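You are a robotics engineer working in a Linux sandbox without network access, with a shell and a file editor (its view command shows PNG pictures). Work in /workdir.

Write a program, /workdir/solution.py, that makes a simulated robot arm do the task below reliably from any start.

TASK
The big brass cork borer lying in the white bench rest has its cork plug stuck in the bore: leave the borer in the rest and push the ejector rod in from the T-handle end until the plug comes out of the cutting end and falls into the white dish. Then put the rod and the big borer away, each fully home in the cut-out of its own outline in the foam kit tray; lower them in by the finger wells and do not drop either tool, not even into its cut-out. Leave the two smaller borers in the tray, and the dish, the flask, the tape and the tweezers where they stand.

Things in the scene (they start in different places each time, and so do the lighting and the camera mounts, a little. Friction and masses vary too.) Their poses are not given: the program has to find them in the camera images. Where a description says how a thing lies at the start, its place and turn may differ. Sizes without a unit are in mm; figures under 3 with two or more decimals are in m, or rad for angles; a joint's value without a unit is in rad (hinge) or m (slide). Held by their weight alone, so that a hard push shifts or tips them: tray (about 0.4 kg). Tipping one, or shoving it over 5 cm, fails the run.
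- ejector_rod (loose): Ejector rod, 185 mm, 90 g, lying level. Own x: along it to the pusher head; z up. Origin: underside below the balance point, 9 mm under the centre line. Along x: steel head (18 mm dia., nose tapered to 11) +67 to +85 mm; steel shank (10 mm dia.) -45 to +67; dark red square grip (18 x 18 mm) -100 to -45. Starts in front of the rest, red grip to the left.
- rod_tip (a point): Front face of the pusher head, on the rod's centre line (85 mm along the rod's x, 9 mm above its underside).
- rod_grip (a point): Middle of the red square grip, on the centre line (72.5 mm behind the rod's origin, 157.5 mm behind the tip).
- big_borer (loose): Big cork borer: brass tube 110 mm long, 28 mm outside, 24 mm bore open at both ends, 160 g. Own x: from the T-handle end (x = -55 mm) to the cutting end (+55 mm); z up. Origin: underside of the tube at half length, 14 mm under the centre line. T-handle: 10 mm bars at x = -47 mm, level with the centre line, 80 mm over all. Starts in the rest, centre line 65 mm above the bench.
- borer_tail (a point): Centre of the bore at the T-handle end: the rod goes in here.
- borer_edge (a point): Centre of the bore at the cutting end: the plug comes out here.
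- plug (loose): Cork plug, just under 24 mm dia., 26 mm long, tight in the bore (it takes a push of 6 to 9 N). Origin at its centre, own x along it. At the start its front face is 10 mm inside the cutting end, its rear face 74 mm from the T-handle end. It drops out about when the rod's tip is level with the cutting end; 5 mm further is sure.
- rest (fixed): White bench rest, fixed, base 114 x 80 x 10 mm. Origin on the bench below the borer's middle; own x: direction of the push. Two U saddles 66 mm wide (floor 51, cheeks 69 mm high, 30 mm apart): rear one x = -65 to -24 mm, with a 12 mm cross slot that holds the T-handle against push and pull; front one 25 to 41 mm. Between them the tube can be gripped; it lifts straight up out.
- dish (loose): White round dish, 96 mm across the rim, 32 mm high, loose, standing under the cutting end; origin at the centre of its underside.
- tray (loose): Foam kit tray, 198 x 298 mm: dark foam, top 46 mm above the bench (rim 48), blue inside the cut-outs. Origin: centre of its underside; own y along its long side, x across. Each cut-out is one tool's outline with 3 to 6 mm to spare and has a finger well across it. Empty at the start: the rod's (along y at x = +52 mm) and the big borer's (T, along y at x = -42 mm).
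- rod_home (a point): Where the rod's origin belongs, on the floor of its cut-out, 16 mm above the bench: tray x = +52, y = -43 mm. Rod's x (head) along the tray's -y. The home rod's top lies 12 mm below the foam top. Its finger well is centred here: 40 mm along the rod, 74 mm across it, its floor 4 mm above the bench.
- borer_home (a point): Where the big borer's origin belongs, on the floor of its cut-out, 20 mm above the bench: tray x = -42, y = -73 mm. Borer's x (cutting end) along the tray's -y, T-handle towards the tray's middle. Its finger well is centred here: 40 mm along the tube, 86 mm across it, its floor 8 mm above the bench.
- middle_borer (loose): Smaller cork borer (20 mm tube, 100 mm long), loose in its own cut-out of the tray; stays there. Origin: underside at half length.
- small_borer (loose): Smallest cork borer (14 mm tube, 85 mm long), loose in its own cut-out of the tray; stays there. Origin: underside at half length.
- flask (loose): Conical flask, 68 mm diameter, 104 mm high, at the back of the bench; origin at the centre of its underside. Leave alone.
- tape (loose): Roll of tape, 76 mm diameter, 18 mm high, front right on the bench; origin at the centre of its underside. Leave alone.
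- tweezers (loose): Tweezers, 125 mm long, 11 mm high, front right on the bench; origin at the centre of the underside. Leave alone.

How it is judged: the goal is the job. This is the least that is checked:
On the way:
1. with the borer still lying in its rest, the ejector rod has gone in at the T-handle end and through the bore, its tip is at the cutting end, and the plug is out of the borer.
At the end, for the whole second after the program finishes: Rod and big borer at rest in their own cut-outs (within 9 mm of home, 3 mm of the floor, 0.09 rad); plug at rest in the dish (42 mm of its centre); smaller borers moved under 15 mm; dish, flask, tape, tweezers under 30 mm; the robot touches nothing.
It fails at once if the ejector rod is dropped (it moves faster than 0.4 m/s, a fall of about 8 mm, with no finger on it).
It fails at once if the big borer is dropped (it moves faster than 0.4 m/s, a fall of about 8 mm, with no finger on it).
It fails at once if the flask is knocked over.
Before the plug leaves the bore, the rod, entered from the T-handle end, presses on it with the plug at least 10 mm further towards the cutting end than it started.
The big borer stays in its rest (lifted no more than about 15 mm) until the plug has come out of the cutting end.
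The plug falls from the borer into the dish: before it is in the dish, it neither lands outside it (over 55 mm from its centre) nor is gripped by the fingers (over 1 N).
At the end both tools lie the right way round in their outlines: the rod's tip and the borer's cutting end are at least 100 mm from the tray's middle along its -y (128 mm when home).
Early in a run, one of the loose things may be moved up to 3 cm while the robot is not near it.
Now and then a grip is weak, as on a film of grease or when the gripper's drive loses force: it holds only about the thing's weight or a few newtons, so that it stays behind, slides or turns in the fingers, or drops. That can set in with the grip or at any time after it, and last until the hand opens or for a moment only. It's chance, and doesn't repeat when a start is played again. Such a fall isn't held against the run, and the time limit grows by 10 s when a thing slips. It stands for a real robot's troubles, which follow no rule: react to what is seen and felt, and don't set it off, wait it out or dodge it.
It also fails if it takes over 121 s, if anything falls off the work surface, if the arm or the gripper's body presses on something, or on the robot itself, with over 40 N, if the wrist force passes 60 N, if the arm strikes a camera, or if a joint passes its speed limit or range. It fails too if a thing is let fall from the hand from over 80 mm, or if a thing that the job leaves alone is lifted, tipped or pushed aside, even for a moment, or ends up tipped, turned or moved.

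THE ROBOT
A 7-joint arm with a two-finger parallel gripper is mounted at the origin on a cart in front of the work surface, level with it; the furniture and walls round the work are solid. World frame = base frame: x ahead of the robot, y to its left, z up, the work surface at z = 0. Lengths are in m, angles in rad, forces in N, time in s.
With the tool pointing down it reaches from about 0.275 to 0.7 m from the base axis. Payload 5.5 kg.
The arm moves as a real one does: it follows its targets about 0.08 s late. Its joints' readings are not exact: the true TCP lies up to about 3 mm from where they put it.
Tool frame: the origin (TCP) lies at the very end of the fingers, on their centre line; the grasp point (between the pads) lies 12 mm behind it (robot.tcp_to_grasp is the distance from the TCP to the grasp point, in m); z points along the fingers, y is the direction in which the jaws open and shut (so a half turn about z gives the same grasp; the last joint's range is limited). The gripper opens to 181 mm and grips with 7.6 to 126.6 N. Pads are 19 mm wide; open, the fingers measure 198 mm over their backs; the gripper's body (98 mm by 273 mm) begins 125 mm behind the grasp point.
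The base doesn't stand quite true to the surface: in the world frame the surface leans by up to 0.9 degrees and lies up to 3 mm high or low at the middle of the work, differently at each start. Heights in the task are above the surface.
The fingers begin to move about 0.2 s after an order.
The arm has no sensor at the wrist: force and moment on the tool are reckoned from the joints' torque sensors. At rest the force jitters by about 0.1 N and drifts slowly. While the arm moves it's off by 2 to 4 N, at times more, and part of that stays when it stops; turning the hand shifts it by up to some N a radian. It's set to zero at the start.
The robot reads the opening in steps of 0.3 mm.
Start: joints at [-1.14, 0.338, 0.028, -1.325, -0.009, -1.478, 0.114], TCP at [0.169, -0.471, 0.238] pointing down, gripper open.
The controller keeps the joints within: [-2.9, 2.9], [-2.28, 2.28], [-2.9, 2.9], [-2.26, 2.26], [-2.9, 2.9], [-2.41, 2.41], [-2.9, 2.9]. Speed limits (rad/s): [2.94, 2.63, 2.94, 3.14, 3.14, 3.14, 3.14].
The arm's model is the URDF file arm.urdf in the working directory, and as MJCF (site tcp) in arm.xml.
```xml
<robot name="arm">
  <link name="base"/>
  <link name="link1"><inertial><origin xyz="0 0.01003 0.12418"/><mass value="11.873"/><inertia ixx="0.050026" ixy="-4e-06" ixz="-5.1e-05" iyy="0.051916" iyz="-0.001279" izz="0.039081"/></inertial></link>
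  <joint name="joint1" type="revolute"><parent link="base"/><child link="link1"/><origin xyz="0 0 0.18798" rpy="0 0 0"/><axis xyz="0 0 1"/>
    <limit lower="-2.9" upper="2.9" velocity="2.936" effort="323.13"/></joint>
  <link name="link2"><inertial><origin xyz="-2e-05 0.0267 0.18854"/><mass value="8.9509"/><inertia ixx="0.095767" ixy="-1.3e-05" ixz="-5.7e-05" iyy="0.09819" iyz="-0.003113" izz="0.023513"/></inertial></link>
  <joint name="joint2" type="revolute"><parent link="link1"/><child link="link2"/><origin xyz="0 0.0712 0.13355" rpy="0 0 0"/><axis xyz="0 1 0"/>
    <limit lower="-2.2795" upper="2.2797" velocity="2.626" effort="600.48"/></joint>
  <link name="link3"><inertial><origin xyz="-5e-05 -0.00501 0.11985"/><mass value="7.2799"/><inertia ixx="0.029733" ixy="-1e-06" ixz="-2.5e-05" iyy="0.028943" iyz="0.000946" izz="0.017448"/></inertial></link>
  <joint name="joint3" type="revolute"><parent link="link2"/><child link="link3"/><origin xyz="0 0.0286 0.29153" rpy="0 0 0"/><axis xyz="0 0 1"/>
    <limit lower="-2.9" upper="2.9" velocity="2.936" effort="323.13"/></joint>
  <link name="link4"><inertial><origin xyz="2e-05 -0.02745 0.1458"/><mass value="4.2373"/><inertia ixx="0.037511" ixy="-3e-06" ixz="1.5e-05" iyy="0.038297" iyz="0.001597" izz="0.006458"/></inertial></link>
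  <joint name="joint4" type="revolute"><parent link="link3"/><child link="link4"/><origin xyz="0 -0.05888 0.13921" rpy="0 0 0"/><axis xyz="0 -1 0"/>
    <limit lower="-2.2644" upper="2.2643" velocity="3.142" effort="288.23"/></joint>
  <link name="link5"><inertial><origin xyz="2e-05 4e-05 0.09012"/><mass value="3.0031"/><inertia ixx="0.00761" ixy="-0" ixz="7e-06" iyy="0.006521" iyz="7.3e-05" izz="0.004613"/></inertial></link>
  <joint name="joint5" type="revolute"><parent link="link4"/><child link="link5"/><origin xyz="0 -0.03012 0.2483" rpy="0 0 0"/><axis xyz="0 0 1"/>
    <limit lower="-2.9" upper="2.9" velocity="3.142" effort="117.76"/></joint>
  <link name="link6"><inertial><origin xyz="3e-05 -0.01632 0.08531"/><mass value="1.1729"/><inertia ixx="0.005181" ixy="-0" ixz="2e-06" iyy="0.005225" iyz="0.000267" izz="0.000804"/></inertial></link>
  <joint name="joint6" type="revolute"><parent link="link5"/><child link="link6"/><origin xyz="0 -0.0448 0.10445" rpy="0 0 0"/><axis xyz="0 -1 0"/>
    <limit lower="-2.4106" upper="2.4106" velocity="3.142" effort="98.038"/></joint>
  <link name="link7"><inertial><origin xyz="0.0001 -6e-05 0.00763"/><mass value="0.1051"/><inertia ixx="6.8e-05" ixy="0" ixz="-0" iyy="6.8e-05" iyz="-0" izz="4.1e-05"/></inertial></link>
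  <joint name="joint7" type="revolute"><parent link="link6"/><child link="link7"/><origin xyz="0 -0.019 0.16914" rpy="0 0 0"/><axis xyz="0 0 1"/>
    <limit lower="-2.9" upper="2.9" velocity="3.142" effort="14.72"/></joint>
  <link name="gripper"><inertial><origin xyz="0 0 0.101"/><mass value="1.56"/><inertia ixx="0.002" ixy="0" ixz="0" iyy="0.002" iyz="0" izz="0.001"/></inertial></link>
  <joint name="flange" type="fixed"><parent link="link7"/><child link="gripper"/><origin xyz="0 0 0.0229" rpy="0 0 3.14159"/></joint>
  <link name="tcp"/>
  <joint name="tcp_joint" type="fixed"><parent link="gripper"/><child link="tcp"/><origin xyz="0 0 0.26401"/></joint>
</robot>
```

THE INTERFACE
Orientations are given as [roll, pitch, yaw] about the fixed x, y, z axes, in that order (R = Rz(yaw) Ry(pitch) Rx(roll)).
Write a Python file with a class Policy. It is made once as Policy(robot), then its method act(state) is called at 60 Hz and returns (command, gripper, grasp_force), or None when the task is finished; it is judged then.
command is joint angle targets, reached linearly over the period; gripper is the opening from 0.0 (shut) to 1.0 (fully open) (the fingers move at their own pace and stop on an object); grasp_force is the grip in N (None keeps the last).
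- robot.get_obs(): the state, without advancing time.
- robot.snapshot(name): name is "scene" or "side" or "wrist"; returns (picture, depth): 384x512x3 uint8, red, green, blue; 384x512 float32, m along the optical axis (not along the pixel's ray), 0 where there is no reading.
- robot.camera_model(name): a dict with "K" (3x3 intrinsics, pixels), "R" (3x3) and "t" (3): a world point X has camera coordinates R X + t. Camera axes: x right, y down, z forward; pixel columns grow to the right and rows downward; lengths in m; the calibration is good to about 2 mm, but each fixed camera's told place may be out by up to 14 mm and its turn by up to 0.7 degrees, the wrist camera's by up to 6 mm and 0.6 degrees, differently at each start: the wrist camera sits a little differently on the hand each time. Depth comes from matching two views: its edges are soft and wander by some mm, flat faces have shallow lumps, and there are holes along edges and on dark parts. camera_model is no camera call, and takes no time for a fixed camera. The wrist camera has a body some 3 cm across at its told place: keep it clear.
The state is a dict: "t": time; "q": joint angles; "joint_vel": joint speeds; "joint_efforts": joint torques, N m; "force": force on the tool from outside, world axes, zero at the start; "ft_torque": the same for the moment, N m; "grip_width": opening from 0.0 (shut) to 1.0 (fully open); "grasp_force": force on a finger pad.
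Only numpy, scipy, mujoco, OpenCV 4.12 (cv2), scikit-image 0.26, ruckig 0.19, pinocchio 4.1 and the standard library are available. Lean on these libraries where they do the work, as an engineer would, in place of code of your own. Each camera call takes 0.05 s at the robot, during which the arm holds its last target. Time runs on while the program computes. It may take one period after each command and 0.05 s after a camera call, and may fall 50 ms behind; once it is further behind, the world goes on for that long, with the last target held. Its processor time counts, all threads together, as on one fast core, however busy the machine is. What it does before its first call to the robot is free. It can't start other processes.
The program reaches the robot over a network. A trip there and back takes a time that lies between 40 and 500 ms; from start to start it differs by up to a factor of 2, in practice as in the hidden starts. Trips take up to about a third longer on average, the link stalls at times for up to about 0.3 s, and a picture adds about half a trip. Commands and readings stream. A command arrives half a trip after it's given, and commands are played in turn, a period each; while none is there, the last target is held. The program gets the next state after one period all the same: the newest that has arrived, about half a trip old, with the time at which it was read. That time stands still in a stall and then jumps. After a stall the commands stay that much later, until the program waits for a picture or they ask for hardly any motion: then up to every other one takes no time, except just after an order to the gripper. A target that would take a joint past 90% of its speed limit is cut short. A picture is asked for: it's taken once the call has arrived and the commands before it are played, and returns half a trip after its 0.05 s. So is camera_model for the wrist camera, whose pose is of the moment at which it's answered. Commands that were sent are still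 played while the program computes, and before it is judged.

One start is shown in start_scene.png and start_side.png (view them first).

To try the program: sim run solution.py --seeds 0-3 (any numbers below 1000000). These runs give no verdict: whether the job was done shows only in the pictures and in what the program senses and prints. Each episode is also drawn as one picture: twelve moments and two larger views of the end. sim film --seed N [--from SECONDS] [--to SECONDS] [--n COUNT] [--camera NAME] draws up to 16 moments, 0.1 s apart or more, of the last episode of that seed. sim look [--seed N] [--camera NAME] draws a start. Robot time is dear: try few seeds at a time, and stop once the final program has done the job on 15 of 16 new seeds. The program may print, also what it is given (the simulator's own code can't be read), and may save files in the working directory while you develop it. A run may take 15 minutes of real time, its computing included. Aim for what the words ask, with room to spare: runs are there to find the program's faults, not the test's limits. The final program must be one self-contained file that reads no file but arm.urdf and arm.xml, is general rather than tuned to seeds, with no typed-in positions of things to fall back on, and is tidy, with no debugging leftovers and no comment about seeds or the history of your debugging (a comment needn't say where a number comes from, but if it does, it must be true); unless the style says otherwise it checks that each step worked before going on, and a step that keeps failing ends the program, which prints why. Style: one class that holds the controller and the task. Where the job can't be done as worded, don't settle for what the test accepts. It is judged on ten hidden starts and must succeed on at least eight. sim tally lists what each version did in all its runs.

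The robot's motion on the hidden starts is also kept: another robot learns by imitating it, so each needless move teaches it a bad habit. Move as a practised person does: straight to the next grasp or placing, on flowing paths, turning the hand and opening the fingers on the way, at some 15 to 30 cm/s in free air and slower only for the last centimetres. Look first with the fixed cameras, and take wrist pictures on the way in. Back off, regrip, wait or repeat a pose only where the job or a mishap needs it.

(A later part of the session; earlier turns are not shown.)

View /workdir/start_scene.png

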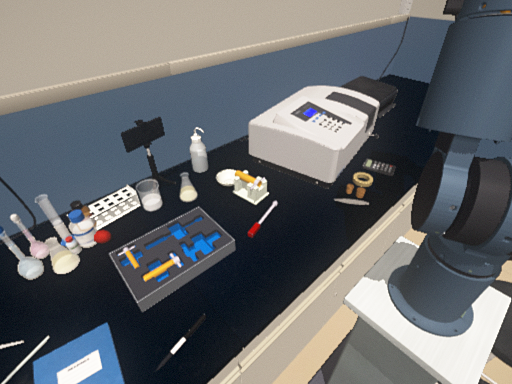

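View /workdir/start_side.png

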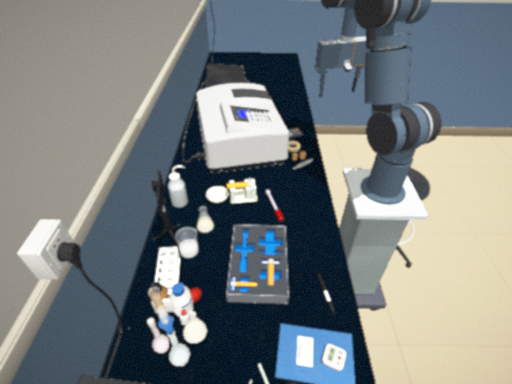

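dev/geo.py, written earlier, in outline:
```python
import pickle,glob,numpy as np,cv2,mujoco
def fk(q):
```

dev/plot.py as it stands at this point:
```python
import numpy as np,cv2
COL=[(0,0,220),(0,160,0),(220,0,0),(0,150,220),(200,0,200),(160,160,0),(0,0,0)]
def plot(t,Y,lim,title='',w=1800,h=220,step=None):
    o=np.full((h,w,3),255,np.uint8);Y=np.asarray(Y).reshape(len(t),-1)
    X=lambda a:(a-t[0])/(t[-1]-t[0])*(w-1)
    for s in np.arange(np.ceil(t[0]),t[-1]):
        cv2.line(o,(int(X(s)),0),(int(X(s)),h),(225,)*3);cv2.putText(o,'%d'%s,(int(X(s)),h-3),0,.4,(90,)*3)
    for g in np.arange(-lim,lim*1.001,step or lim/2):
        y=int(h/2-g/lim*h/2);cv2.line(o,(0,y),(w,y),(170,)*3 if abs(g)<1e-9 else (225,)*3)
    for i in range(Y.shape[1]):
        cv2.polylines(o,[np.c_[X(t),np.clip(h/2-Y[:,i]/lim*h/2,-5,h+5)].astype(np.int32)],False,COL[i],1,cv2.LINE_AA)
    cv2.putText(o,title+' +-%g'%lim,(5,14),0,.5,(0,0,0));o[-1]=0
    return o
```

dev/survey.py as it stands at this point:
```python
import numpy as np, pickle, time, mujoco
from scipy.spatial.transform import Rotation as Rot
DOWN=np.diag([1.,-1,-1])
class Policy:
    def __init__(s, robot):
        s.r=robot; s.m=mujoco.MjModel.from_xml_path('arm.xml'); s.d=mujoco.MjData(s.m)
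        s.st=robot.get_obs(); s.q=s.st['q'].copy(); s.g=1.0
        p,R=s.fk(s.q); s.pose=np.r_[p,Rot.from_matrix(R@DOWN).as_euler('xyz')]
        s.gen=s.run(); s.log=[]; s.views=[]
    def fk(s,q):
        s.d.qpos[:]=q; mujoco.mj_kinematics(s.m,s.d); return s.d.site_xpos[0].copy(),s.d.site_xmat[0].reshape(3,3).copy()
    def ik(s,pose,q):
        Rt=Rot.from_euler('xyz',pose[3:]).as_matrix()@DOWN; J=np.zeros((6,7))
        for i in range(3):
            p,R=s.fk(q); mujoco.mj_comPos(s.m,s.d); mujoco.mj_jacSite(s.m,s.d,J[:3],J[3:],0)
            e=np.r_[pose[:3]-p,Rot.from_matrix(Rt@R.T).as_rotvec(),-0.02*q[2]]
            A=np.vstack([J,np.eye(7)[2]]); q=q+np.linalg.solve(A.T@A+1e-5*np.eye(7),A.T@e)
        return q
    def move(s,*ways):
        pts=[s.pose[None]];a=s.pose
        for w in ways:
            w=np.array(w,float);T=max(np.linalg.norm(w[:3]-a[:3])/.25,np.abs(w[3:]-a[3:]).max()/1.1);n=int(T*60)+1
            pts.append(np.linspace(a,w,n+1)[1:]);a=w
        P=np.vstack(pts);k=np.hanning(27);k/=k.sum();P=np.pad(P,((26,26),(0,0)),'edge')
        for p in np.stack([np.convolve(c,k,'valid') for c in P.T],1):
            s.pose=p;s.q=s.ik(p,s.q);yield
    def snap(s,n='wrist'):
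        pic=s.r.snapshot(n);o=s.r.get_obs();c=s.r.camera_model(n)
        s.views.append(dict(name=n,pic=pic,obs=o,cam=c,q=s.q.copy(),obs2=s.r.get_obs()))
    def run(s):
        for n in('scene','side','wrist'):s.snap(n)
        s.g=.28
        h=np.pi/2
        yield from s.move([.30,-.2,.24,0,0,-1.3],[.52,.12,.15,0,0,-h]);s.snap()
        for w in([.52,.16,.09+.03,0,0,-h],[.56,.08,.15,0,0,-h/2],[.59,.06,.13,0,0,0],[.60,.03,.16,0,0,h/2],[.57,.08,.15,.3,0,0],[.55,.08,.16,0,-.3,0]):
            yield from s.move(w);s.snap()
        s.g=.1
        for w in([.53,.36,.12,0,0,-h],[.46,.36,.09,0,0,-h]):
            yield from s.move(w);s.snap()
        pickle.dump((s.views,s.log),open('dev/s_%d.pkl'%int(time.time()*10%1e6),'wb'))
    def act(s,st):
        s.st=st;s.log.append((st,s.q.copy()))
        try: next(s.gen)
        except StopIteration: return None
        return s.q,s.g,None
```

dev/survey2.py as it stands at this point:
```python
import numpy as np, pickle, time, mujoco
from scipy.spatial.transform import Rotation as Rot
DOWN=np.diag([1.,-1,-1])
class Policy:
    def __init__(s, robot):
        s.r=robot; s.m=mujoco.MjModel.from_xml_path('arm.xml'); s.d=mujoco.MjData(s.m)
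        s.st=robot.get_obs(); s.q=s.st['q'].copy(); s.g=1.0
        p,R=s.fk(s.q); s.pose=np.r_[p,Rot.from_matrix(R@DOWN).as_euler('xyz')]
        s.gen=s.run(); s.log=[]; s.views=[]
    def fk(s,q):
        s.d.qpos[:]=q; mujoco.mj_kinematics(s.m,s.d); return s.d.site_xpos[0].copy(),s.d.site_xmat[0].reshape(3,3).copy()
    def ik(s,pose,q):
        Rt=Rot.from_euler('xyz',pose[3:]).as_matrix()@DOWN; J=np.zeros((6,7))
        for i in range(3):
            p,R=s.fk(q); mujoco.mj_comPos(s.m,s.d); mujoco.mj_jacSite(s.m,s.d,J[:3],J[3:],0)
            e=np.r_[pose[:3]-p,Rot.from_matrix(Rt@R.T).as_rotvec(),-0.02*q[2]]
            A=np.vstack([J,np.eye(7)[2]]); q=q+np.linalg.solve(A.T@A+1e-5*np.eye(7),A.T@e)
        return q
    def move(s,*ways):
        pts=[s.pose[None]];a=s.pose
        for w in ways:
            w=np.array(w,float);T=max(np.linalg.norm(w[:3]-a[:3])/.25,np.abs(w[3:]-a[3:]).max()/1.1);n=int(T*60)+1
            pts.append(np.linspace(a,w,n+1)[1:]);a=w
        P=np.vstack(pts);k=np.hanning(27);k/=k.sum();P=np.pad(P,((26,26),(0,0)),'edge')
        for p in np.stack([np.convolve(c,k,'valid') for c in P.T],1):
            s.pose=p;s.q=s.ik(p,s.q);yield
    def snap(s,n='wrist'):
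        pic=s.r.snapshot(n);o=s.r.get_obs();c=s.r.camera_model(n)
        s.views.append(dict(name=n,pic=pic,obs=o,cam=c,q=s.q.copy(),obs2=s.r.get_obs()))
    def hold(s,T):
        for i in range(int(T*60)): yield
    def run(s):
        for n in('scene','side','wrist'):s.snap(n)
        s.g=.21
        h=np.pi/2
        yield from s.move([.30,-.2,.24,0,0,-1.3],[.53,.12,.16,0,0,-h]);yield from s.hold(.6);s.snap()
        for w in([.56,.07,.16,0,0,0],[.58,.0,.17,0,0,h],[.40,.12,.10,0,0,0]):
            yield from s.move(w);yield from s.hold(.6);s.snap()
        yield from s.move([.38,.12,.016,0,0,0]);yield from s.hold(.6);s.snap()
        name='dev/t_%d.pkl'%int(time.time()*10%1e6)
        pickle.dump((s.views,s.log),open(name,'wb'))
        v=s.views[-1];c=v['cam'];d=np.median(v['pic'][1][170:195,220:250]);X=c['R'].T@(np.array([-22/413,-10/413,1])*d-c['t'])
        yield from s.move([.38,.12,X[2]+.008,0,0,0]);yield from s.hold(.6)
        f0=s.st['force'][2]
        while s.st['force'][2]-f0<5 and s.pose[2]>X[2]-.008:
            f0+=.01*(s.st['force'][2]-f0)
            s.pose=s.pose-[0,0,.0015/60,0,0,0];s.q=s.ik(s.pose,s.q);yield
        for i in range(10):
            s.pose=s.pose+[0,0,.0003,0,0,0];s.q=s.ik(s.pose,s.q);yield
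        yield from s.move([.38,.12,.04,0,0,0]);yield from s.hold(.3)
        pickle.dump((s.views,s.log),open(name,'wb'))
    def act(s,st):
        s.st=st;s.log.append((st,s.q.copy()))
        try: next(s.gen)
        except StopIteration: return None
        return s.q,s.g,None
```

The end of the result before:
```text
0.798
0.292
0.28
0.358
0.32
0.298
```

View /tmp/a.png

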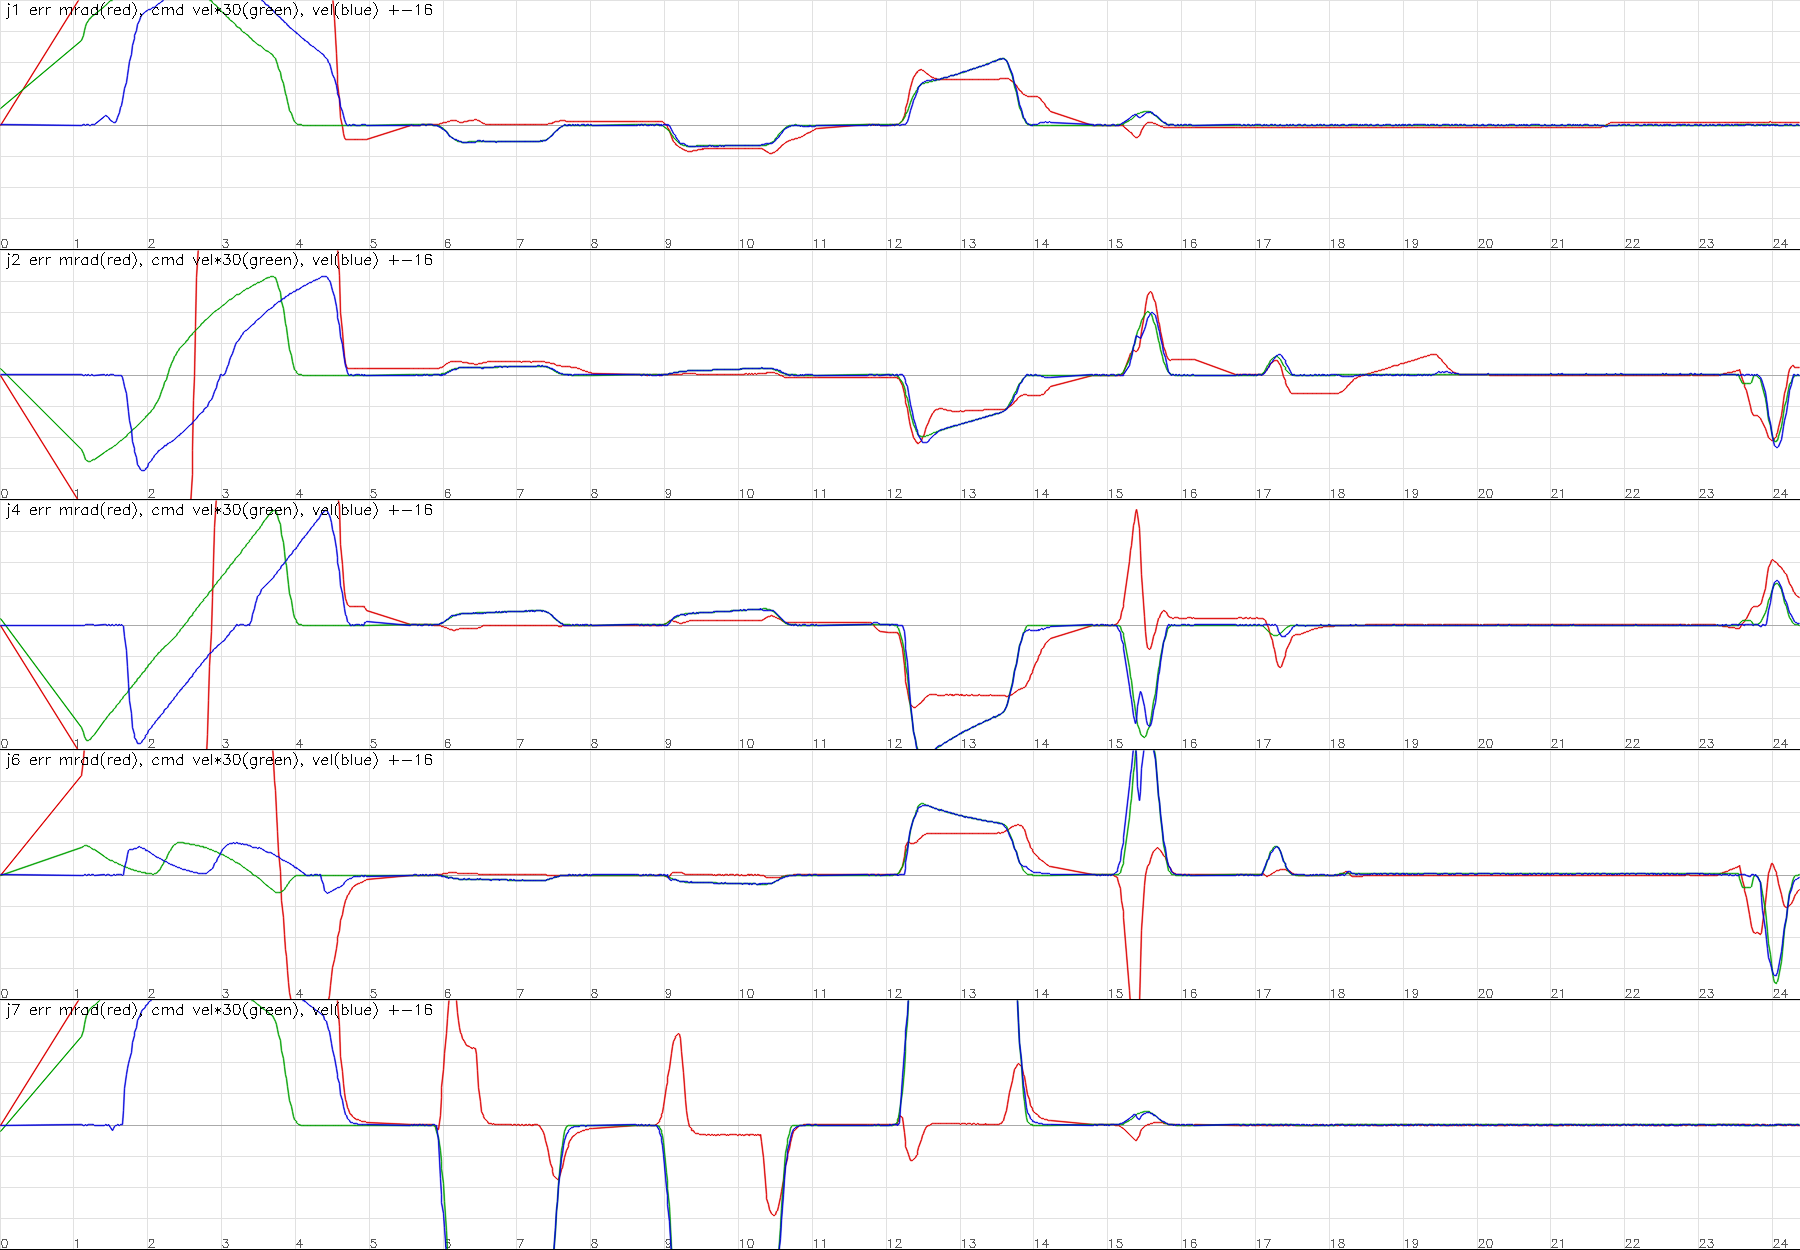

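```bash
cd /workdir; cat > dev/sysid.py <<'E'
import sys;sys.path.insert(0,'dev')
from geo import *;from plot import plot
from scipy.signal import lfilter
np.set_printoptions(precision=3,linewidth=200)
dt=1/240
def load(f):
    V,L=pickle.load(open(f,'rb'))
    t=np.array([l[0]['t'] for l in L]);Q=np.array([l[0]['q'] for l in L]);C=np.array([l[1] for l in L])
    cuts=[1]+[np.searchsorted(t,v['obs']['t']) for v in V[3:]]+[len(t)]
    tt=[];cc=[];good=np.zeros(len(t),bool)
    a_=np.exp(-1/60/.06)
    for a,b in zip(cuts,cuts[1:]):
        if b-a<20: continue
        tc=np.arange(b-a)/60+t[a];R=lfilter([1-a_],[1,-a_],C[a:b]-C[a],axis=0)+C[a]
        cost=lambda lag:sum(np.mean(np.abs(np.interp(t[a:b]-lag,tc,R[:,j])-Q[a:b,j])) for j in(5,6))
        best=min(np.arange(0,.6,.002),key=cost)
        good[a:b]=cost(best)<.0022
        print('%.3f %.2f'%(best,cost(best)*1e3),end=' | ')
        tt.append(tc+best);cc.append(C[a:b])
    print()
    tt=np.concatenate(tt);cc=np.vstack(cc);T=np.arange(t[1],t[-1],dt)
    R=np.stack([np.interp(T,tt,cc[:,j]) for j in range(7)],1);a_=np.exp(-dt/.06);R=lfilter([1-a_],[1,-a_],R-R[0],axis=0)+R[0]
    return T,R,np.stack([np.interp(T,t,Q[:,j]) for j in range(7)],1),np.interp(T,t,good)>.9
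def sim(r,P):
    wn,z,Ti,f,b,lim=P;q=np.full(wn.shape,r[0]);v=0*q;I=0*q;out=np.empty((len(r),)+q.shape);rv=np.gradient(r)/dt;ra=np.gradient(rv)/dt
    for k in range(len(r)):
        e=r[k]-q;I=np.clip(I+e*dt/Ti,-lim*f,lim*f)
        v=v+dt*(wn**2*(e+I)+2*z*wn*rv[k]+ra[k]*b);v=np.sign(v)*np.maximum(abs(v)-dt*wn**2*f,0)/(1+dt*2*z*wn);q=q+v*dt;out[k]=q
    return out
if __name__=='__main__':
  ims=[]
  for f in sorted(glob.glob('dev/t_*.pkl'))+sorted(glob.glob('dev/s_*.pkl'))[:2]:
    T,R,Q,g=load(f);g&=T<T[-1]-(1.3 if 't_' in f else 0)
    for j in (0,1,3):
        rng=np.random.default_rng(0);mu=np.log([25,1,.4,.003,.5,3]);sd=np.array([.5,.5,.7,.7,.6,.7])
        for it in range(12):
            X=mu+sd*rng.standard_normal((150,6));X[:,0]=np.minimum(X[:,0],np.log(90));o=sim(R[:,j],np.exp(X).T);c=np.log1p(((o-Q[:,j:j+1])[g]/.0004)**2).mean(0)
            e=X[np.argsort(c)[:20]];mu=e.mean(0);sd=.7*e.std(0)+.3*sd
        P=np.exp(mu);print(f,j+1,P*[1,1,1,1e3,1,1],c.min())
        if 't_' in f: ims.append(plot(T,np.c_[R[:,j]-Q[:,j],R[:,j]-sim(R[:,j],P[:,None])[:,0]]*1e3,8,'j%d'%(j+1),step=2))
  cv2.imwrite('/tmp/a.png',np.vstack(ims))
E
python dev/sysid.py
```

View /tmp/a.png

```text
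0.358 2.30 | 0.240 2.15 | 0.228 1.46 | 0.306 4.78 | 0.262 2.73 | 0.250 0.42 | 
dev/t_189625.pkl 1 [10.764  3.524  0.367  1.203  0.309  1.511] 0.7101371474989796
dev/t_189625.pkl 2 [14.49   3.232  0.891  1.52   0.202  6.823] 0.8161833887277697
dev/t_189625.pkl 4 [24.013  1.478  0.249  4.069  0.162  3.485] 0.35379955067560265
0.556 2.09 | 0.348 1.91 | 0.492 55.69 | 0.348 15.72 | 0.338 1.00 | 0.484 1.17 | 
dev/t_189683.pkl 1 [13.348  1.001  1.728  0.355  0.272  9.994] 0.7791007714782743
dev/t_189683.pkl 2 [22.271  0.855  0.469  6.263  0.387  3.932] 1.7302407847115098
dev/t_189683.pkl 4 [25.224  1.543  0.644  6.551  0.387  4.749] 1.1410599237549404
0.298 11.07 | 0.302 1.44 | 0.290 5.01 | 0.272 2.61 | 0.288 4.24 | 0.290 2.58 | 0.296 3.13 | 0.346 12.73 | 0.300 1.66 | 
dev/s_181732.pkl 1 [23.383  0.973  0.604 38.179  0.214  3.417] 0.9185967867179562
dev/s_181732.pkl 2 [11.594  1.22   0.357  1.906  0.306  8.484] 1.8115123860390567
dev/s_181732.pkl 4 [25.738  0.515  0.242  4.287  0.612  3.997] 0.7813516984557014
0.358 5.87 | 0.314 1.40 | 0.358 4.71 | 0.314 3.54 | 0.322 4.05 | 0.342 2.58 | 0.334 7.69 | 0.346 7.18 | 0.342 1.43 | 
dev/s_181742.pkl 1 [17.514  1.235  0.069  0.901  0.318  3.981] 1.0800235548556962
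dev/s_181742.pkl 2 [14.863  2.521  0.131  0.626  0.285 10.826] 1.6924472195262885
dev/s_181742.pkl 4 [29.396  0.591  0.27   4.67   0.769  5.333] 0.7579439225129743
```

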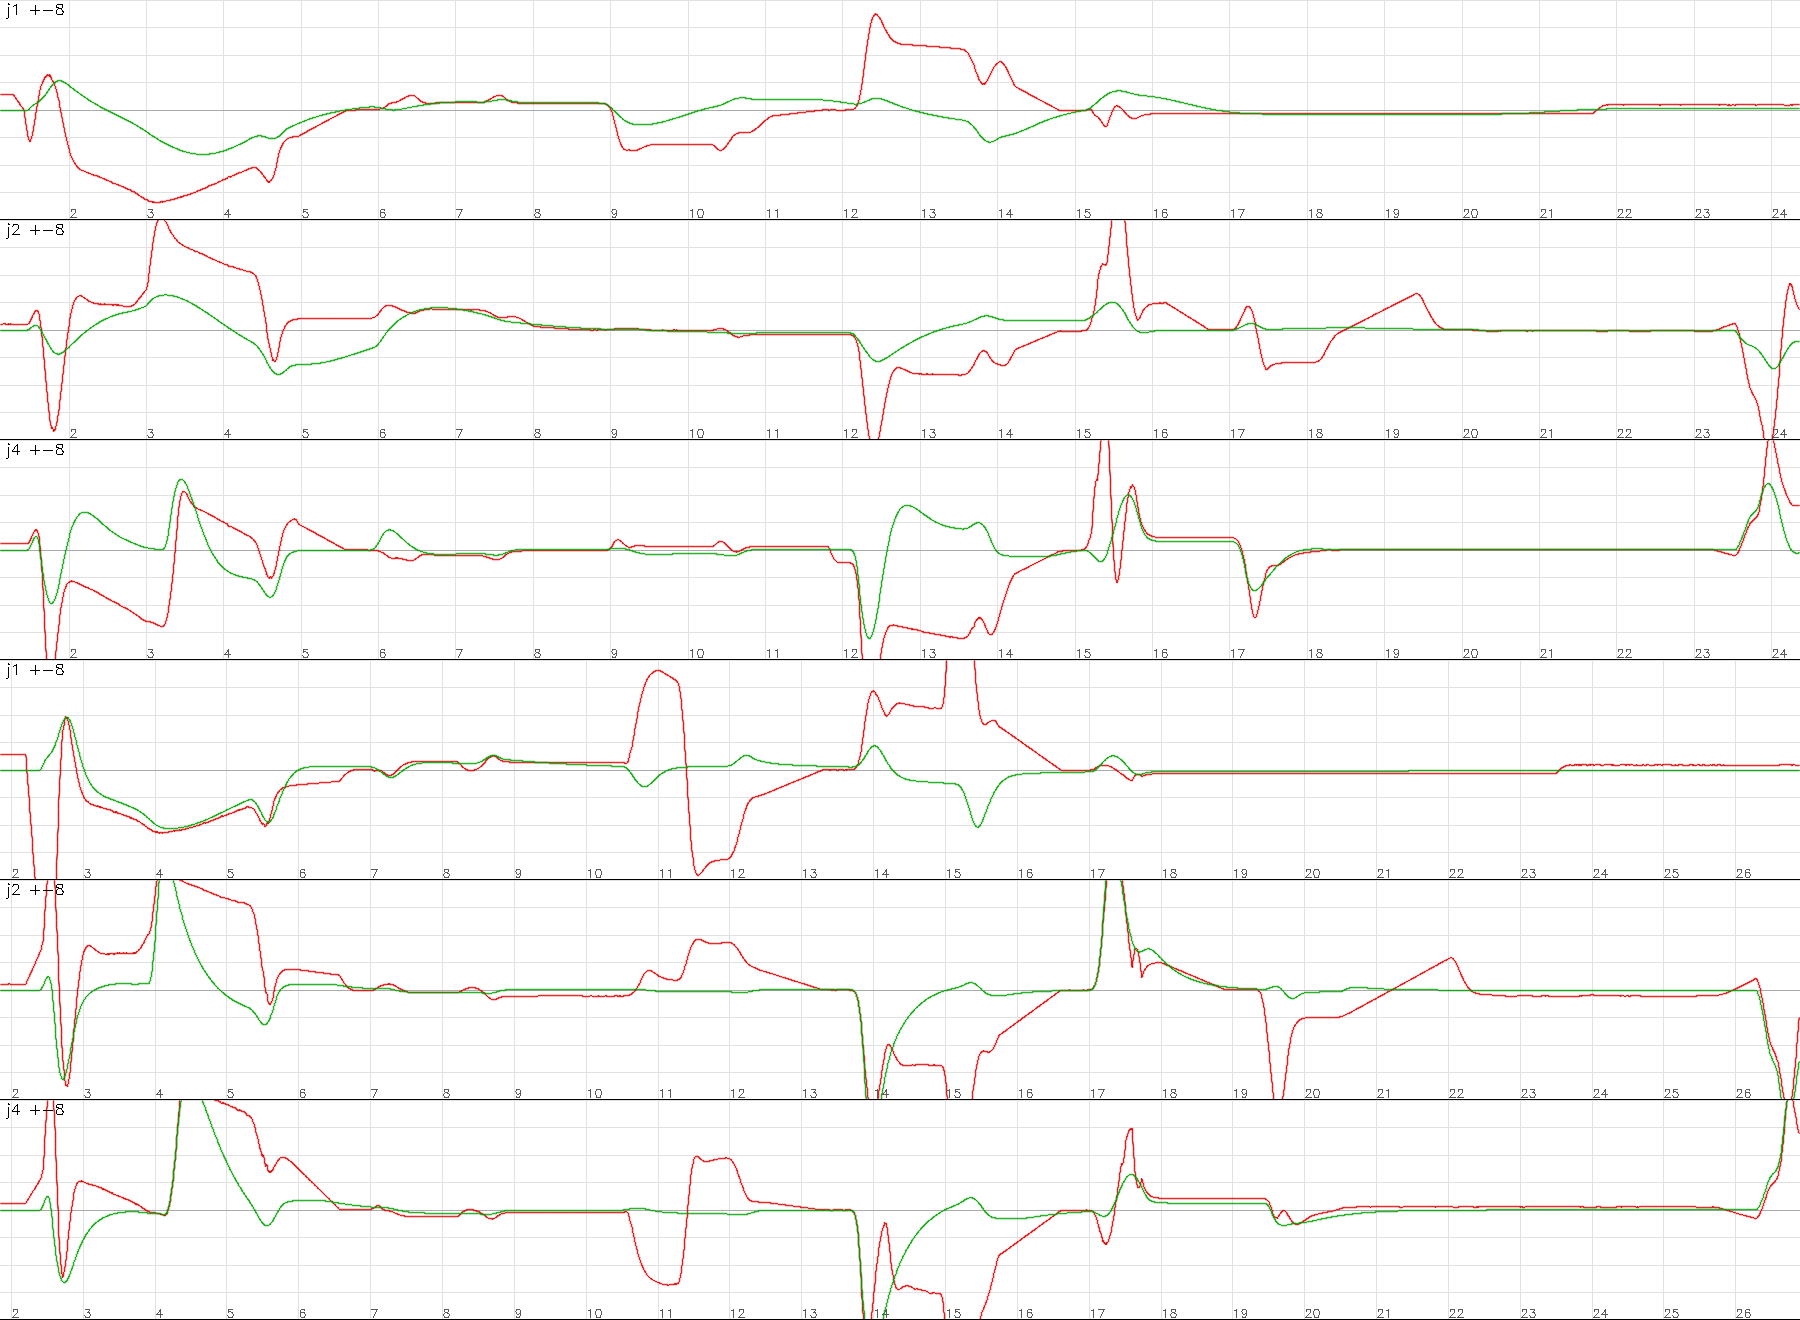

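```bash
cd /workdir; python - <<'E'
s=open('dev/survey.py').read()
a=s.index('    def run(s):');b=s.index('    def act(')
s=s[:a]+'''    def hold(s,T):
        for i in range(int(T*60)): yield
    def ramp(s,v,T):
        k=np.hanning(15);k/=k.sum()
        for u in np.convolve(np.ones(int(T*60)),k):
            s.q=s.q+u*v/60*np.array([1,1,1,1,1,1,5.]);yield
    def run(s):
        yield from s.move([.35,0,.25,0,0,-.5],[.45,.15,.25,0,0,0]);yield from s.hold(.8)
        for v,T,h in((-.1,1.2,.8),(.1,1.2,.8),(.1,.8,0),(-.1,.8,0),(-.03,1.2,.8),(.03,1.2,.8),(-.01,1.5,.3),(.06,1.2,.4),(-.25,.7,1.2),(.015,1.5,1.)):
            yield from s.ramp(v,T);yield from s.hold(h)
        pickle.dump((s.views,s.log),open('dev/u_%d.pkl'%int(time.time()*10%1e6),'wb'))
'''+s[b:]
open('dev/survey3.py','w').write(s)
E
sim run dev/survey3.py --seeds 9
cat > /tmp/v8.py <<'E'
import sys;sys.path.insert(0,'dev')
from geo import *;from plot import plot
from scipy.signal import lfilter
V,L=pickle.load(open(sorted(glob.glob('dev/u_*.pkl'))[-1],'rb'))
t=np.array([l[0]['t'] for l in L]);Q=np.array([l[0]['q'] for l in L]);C=np.array([l[1] for l in L])
k=t>3.5;tc=np.arange(len(t))/60
a_=np.exp(-1/60/.06);R=lfilter([1-a_],[1,-a_],C-C[0],axis=0)+C[0]
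lags=np.arange(0,.8,.002);cost=np.array([(np.interp(t-l,tc,R[:,6])-Q[:,6])**2 for l in lags])
cost=cv2.blur(cost,(41,1));lag=lags[cost.argmin(0)]
E=np.stack([np.interp(t-lag,tc,R[:,j])-Q[:,j] for j in range(7)],1);v=np.interp(t-lag,tc,np.gradient(R[:,0])*60)
cv2.imwrite('/tmp/a.png',np.vstack([plot(t[k],lag[k],.6,'lag',h=120)]+[plot(t[k],np.c_[E[:,j]*1e3,v*40][k],10,'j%d'%(j+1),h=200,step=2) for j in range(7)]))
E
python /tmp/v8.py
```

View /tmp/a.png

```text
seed 9: ran (25.18 s)
  peaks (forces smoothed over 0.04 s; joint_speed as a share of its limit): {'wrist_N': 5.01, 'joint_speed': 0.4}
seed 9 drawn, picture: /workdir/pics/film_10_9.png
1 run
```

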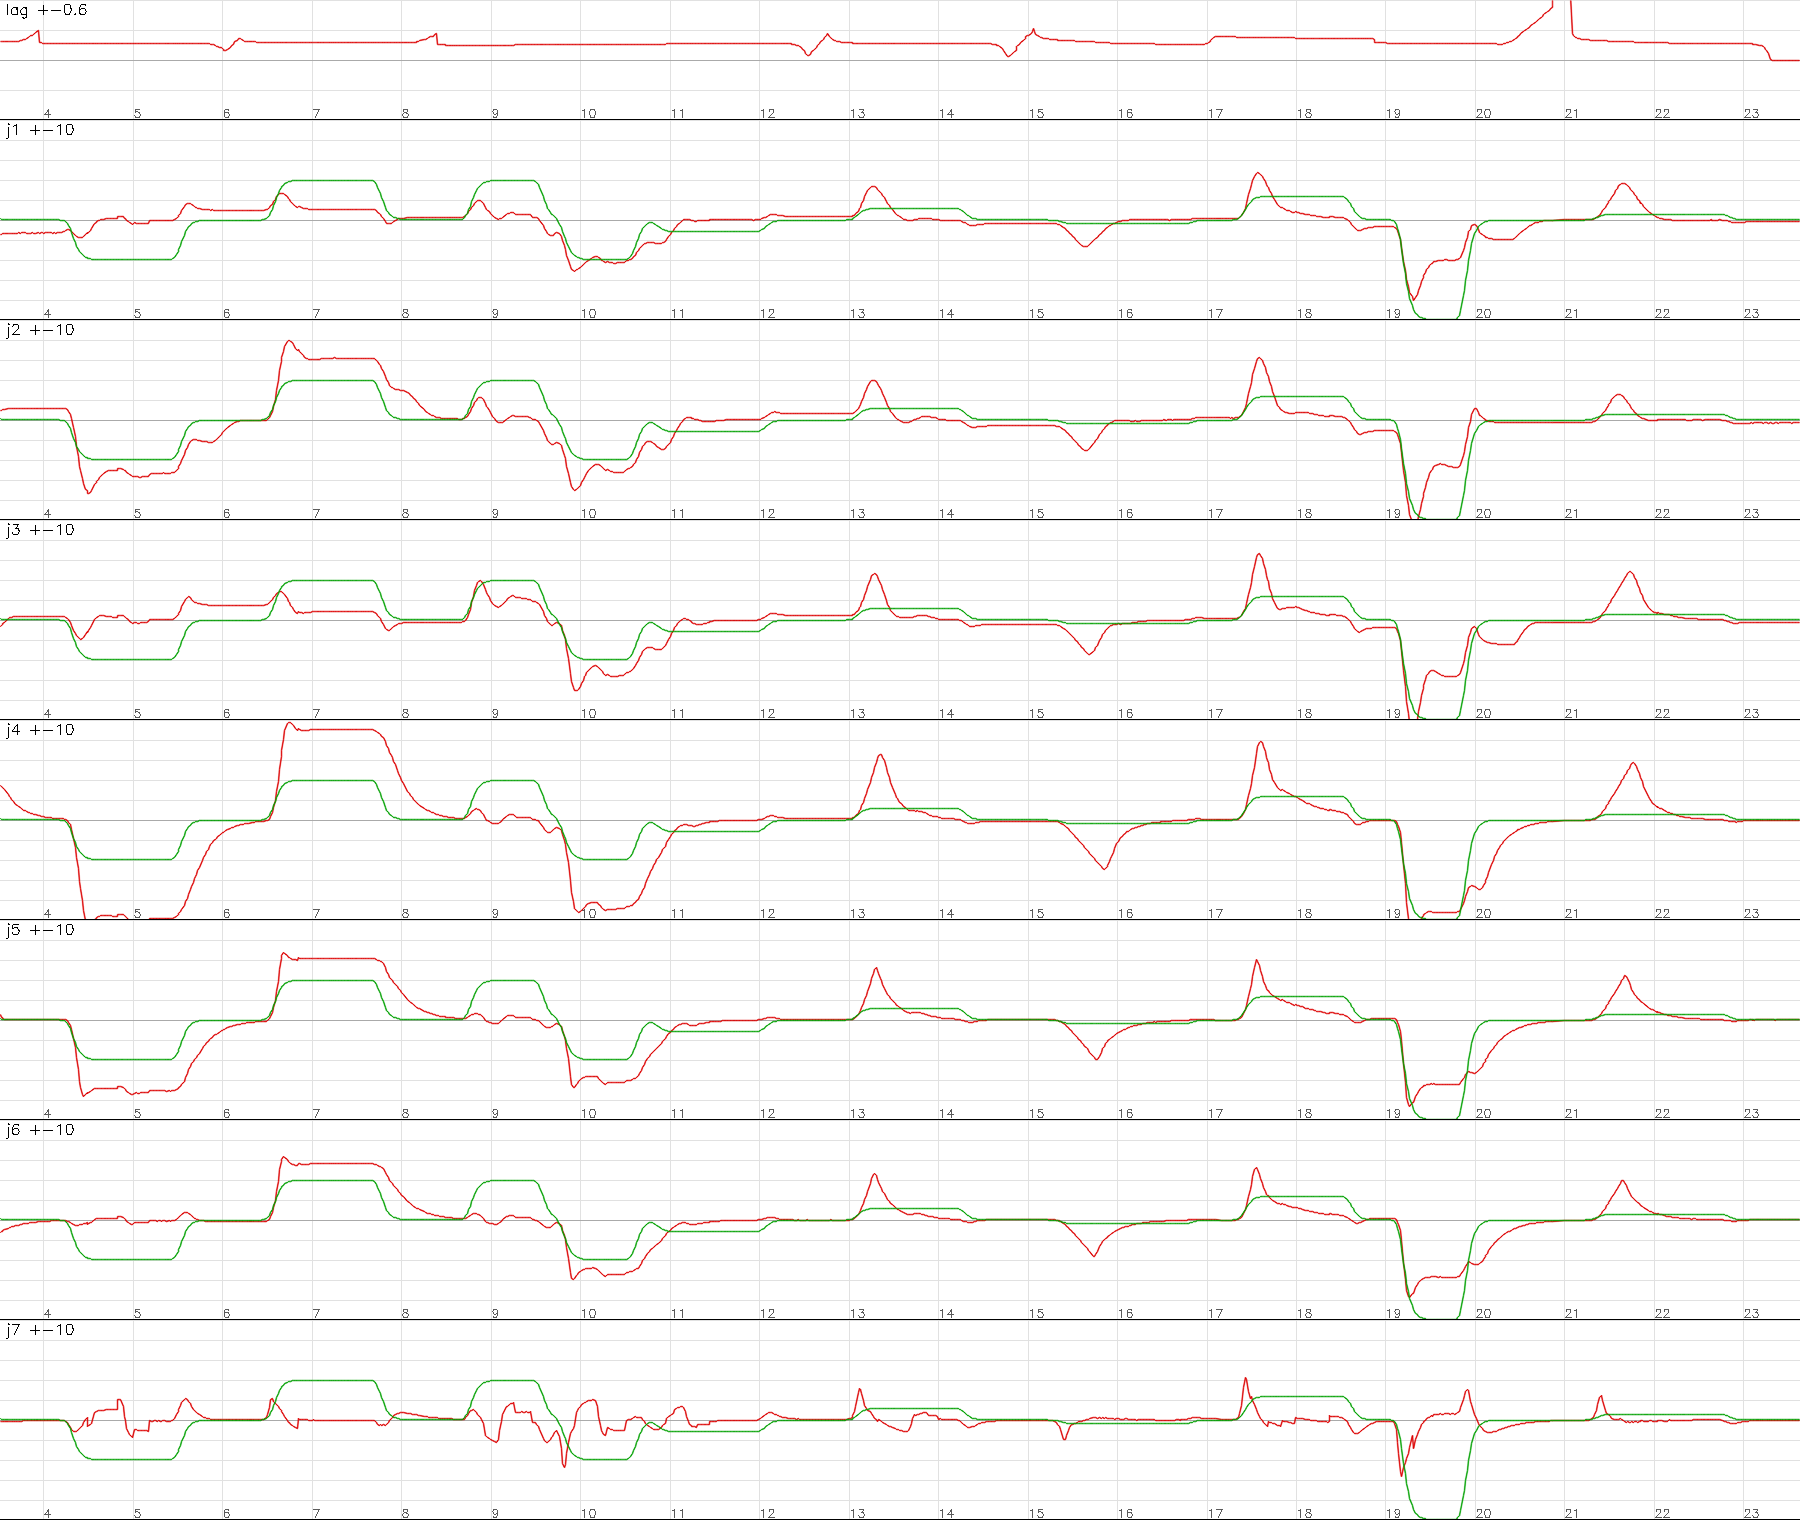

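```bash
cd /workdir; cat > dev/sysid.py <<'E'
import sys;sys.path.insert(0,'dev')
from geo import *;from plot import plot
np.set_printoptions(precision=3,linewidth=200)
dt=1/240
def sim(c,P):
    wn,z,Ti,f,v0,tau,ff=P;q=np.full(wn.shape,c[0]);r=q.copy();v=0*q;I=0*q;out=np.empty((len(c),)+q.shape)
    for k in range(len(c)):
        rv=(c[k]-r)/tau;r=r+rv*dt
        e=r-q;I=I+e*dt/Ti*np.exp(-(rv/v0)**2)
        v=v+dt*(wn**2*(e+I)+2*z*wn*rv*ff);v=np.sign(v)*np.maximum(abs(v)-dt*wn**2*f,0)/(1+dt*2*z*wn);q=q+v*dt;out[k]=q
    return out
if __name__=='__main__':
    V,L=pickle.load(open(sorted(glob.glob('dev/u_*.pkl'))[-1],'rb'))
    t=np.array([l[0]['t'] for l in L]);Q=np.array([l[0]['q'] for l in L]);C=np.array([l[1] for l in L]);tc=np.arange(len(t))/60
    T=np.arange(1,23.5,dt);g=(T>5.8)&(T<16.8)|(T>19.1);ims=[];Ps=[]
    for j in range(7):
        c=np.interp(T-.16,tc,C[:,j]);q=np.interp(T,t,Q[:,j])
        rng=np.random.default_rng(0);mu=np.log([25,1,.25,.003,.05,.06,1]);sd=np.array([.5,.4,.4,.4,.4,.2,.2])
        for it in range(25):
            X=mu+sd*rng.standard_normal((200,7));X[:,0]=np.minimum(X[:,0],np.log(120));o=sim(c,np.exp(X).T);cost=np.log1p(((o-q[:,None])[g]/.0005)**2).mean(0)
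            e=X[np.argsort(cost)[:25]];mu=e.mean(0);sd=.6*e.std(0)+.45*sd
        P=np.exp(mu);Ps.append(P);print(j+1,P*[1,1,1,1e3,1,1,1],cost.min())
        r=sim(c,np.array([100,1,1,0,1,.06,1.])[:,None])[:,0]
        ims.append(plot(T,np.c_[r-q,r-sim(c,P[:,None])[:,0]]*1e3,12,'j%d'%(j+1),step=2,h=200))
    cv2.imwrite('/tmp/a.png',np.vstack(ims));np.save('dev/P.npy',Ps)
E
python dev/sysid.py
```

View /tmp/a.png

```text
1 [19.325  0.649  0.286  2.645  0.079  0.057  0.86 ] 0.4465639441508568
2 [16.301  0.488  0.204  3.958  0.051  0.055  0.931] 0.5208288493873403
3 [18.463  0.469  0.303  2.999  0.057  0.058  0.8  ] 0.27297246441556633
4 [23.212  0.529  0.217  5.514  0.048  0.053  0.855] 0.36152770515429916
5 [55.842  0.3    0.203  4.336  0.049  0.055  0.737] 0.3731096579033278
6 [62.235  0.245  0.188  4.09   0.048  0.056  0.928] 0.37330165464127524
7 [40.914  0.848  0.255  1.32   0.127  0.063  0.971] 1.2238781224912294
```

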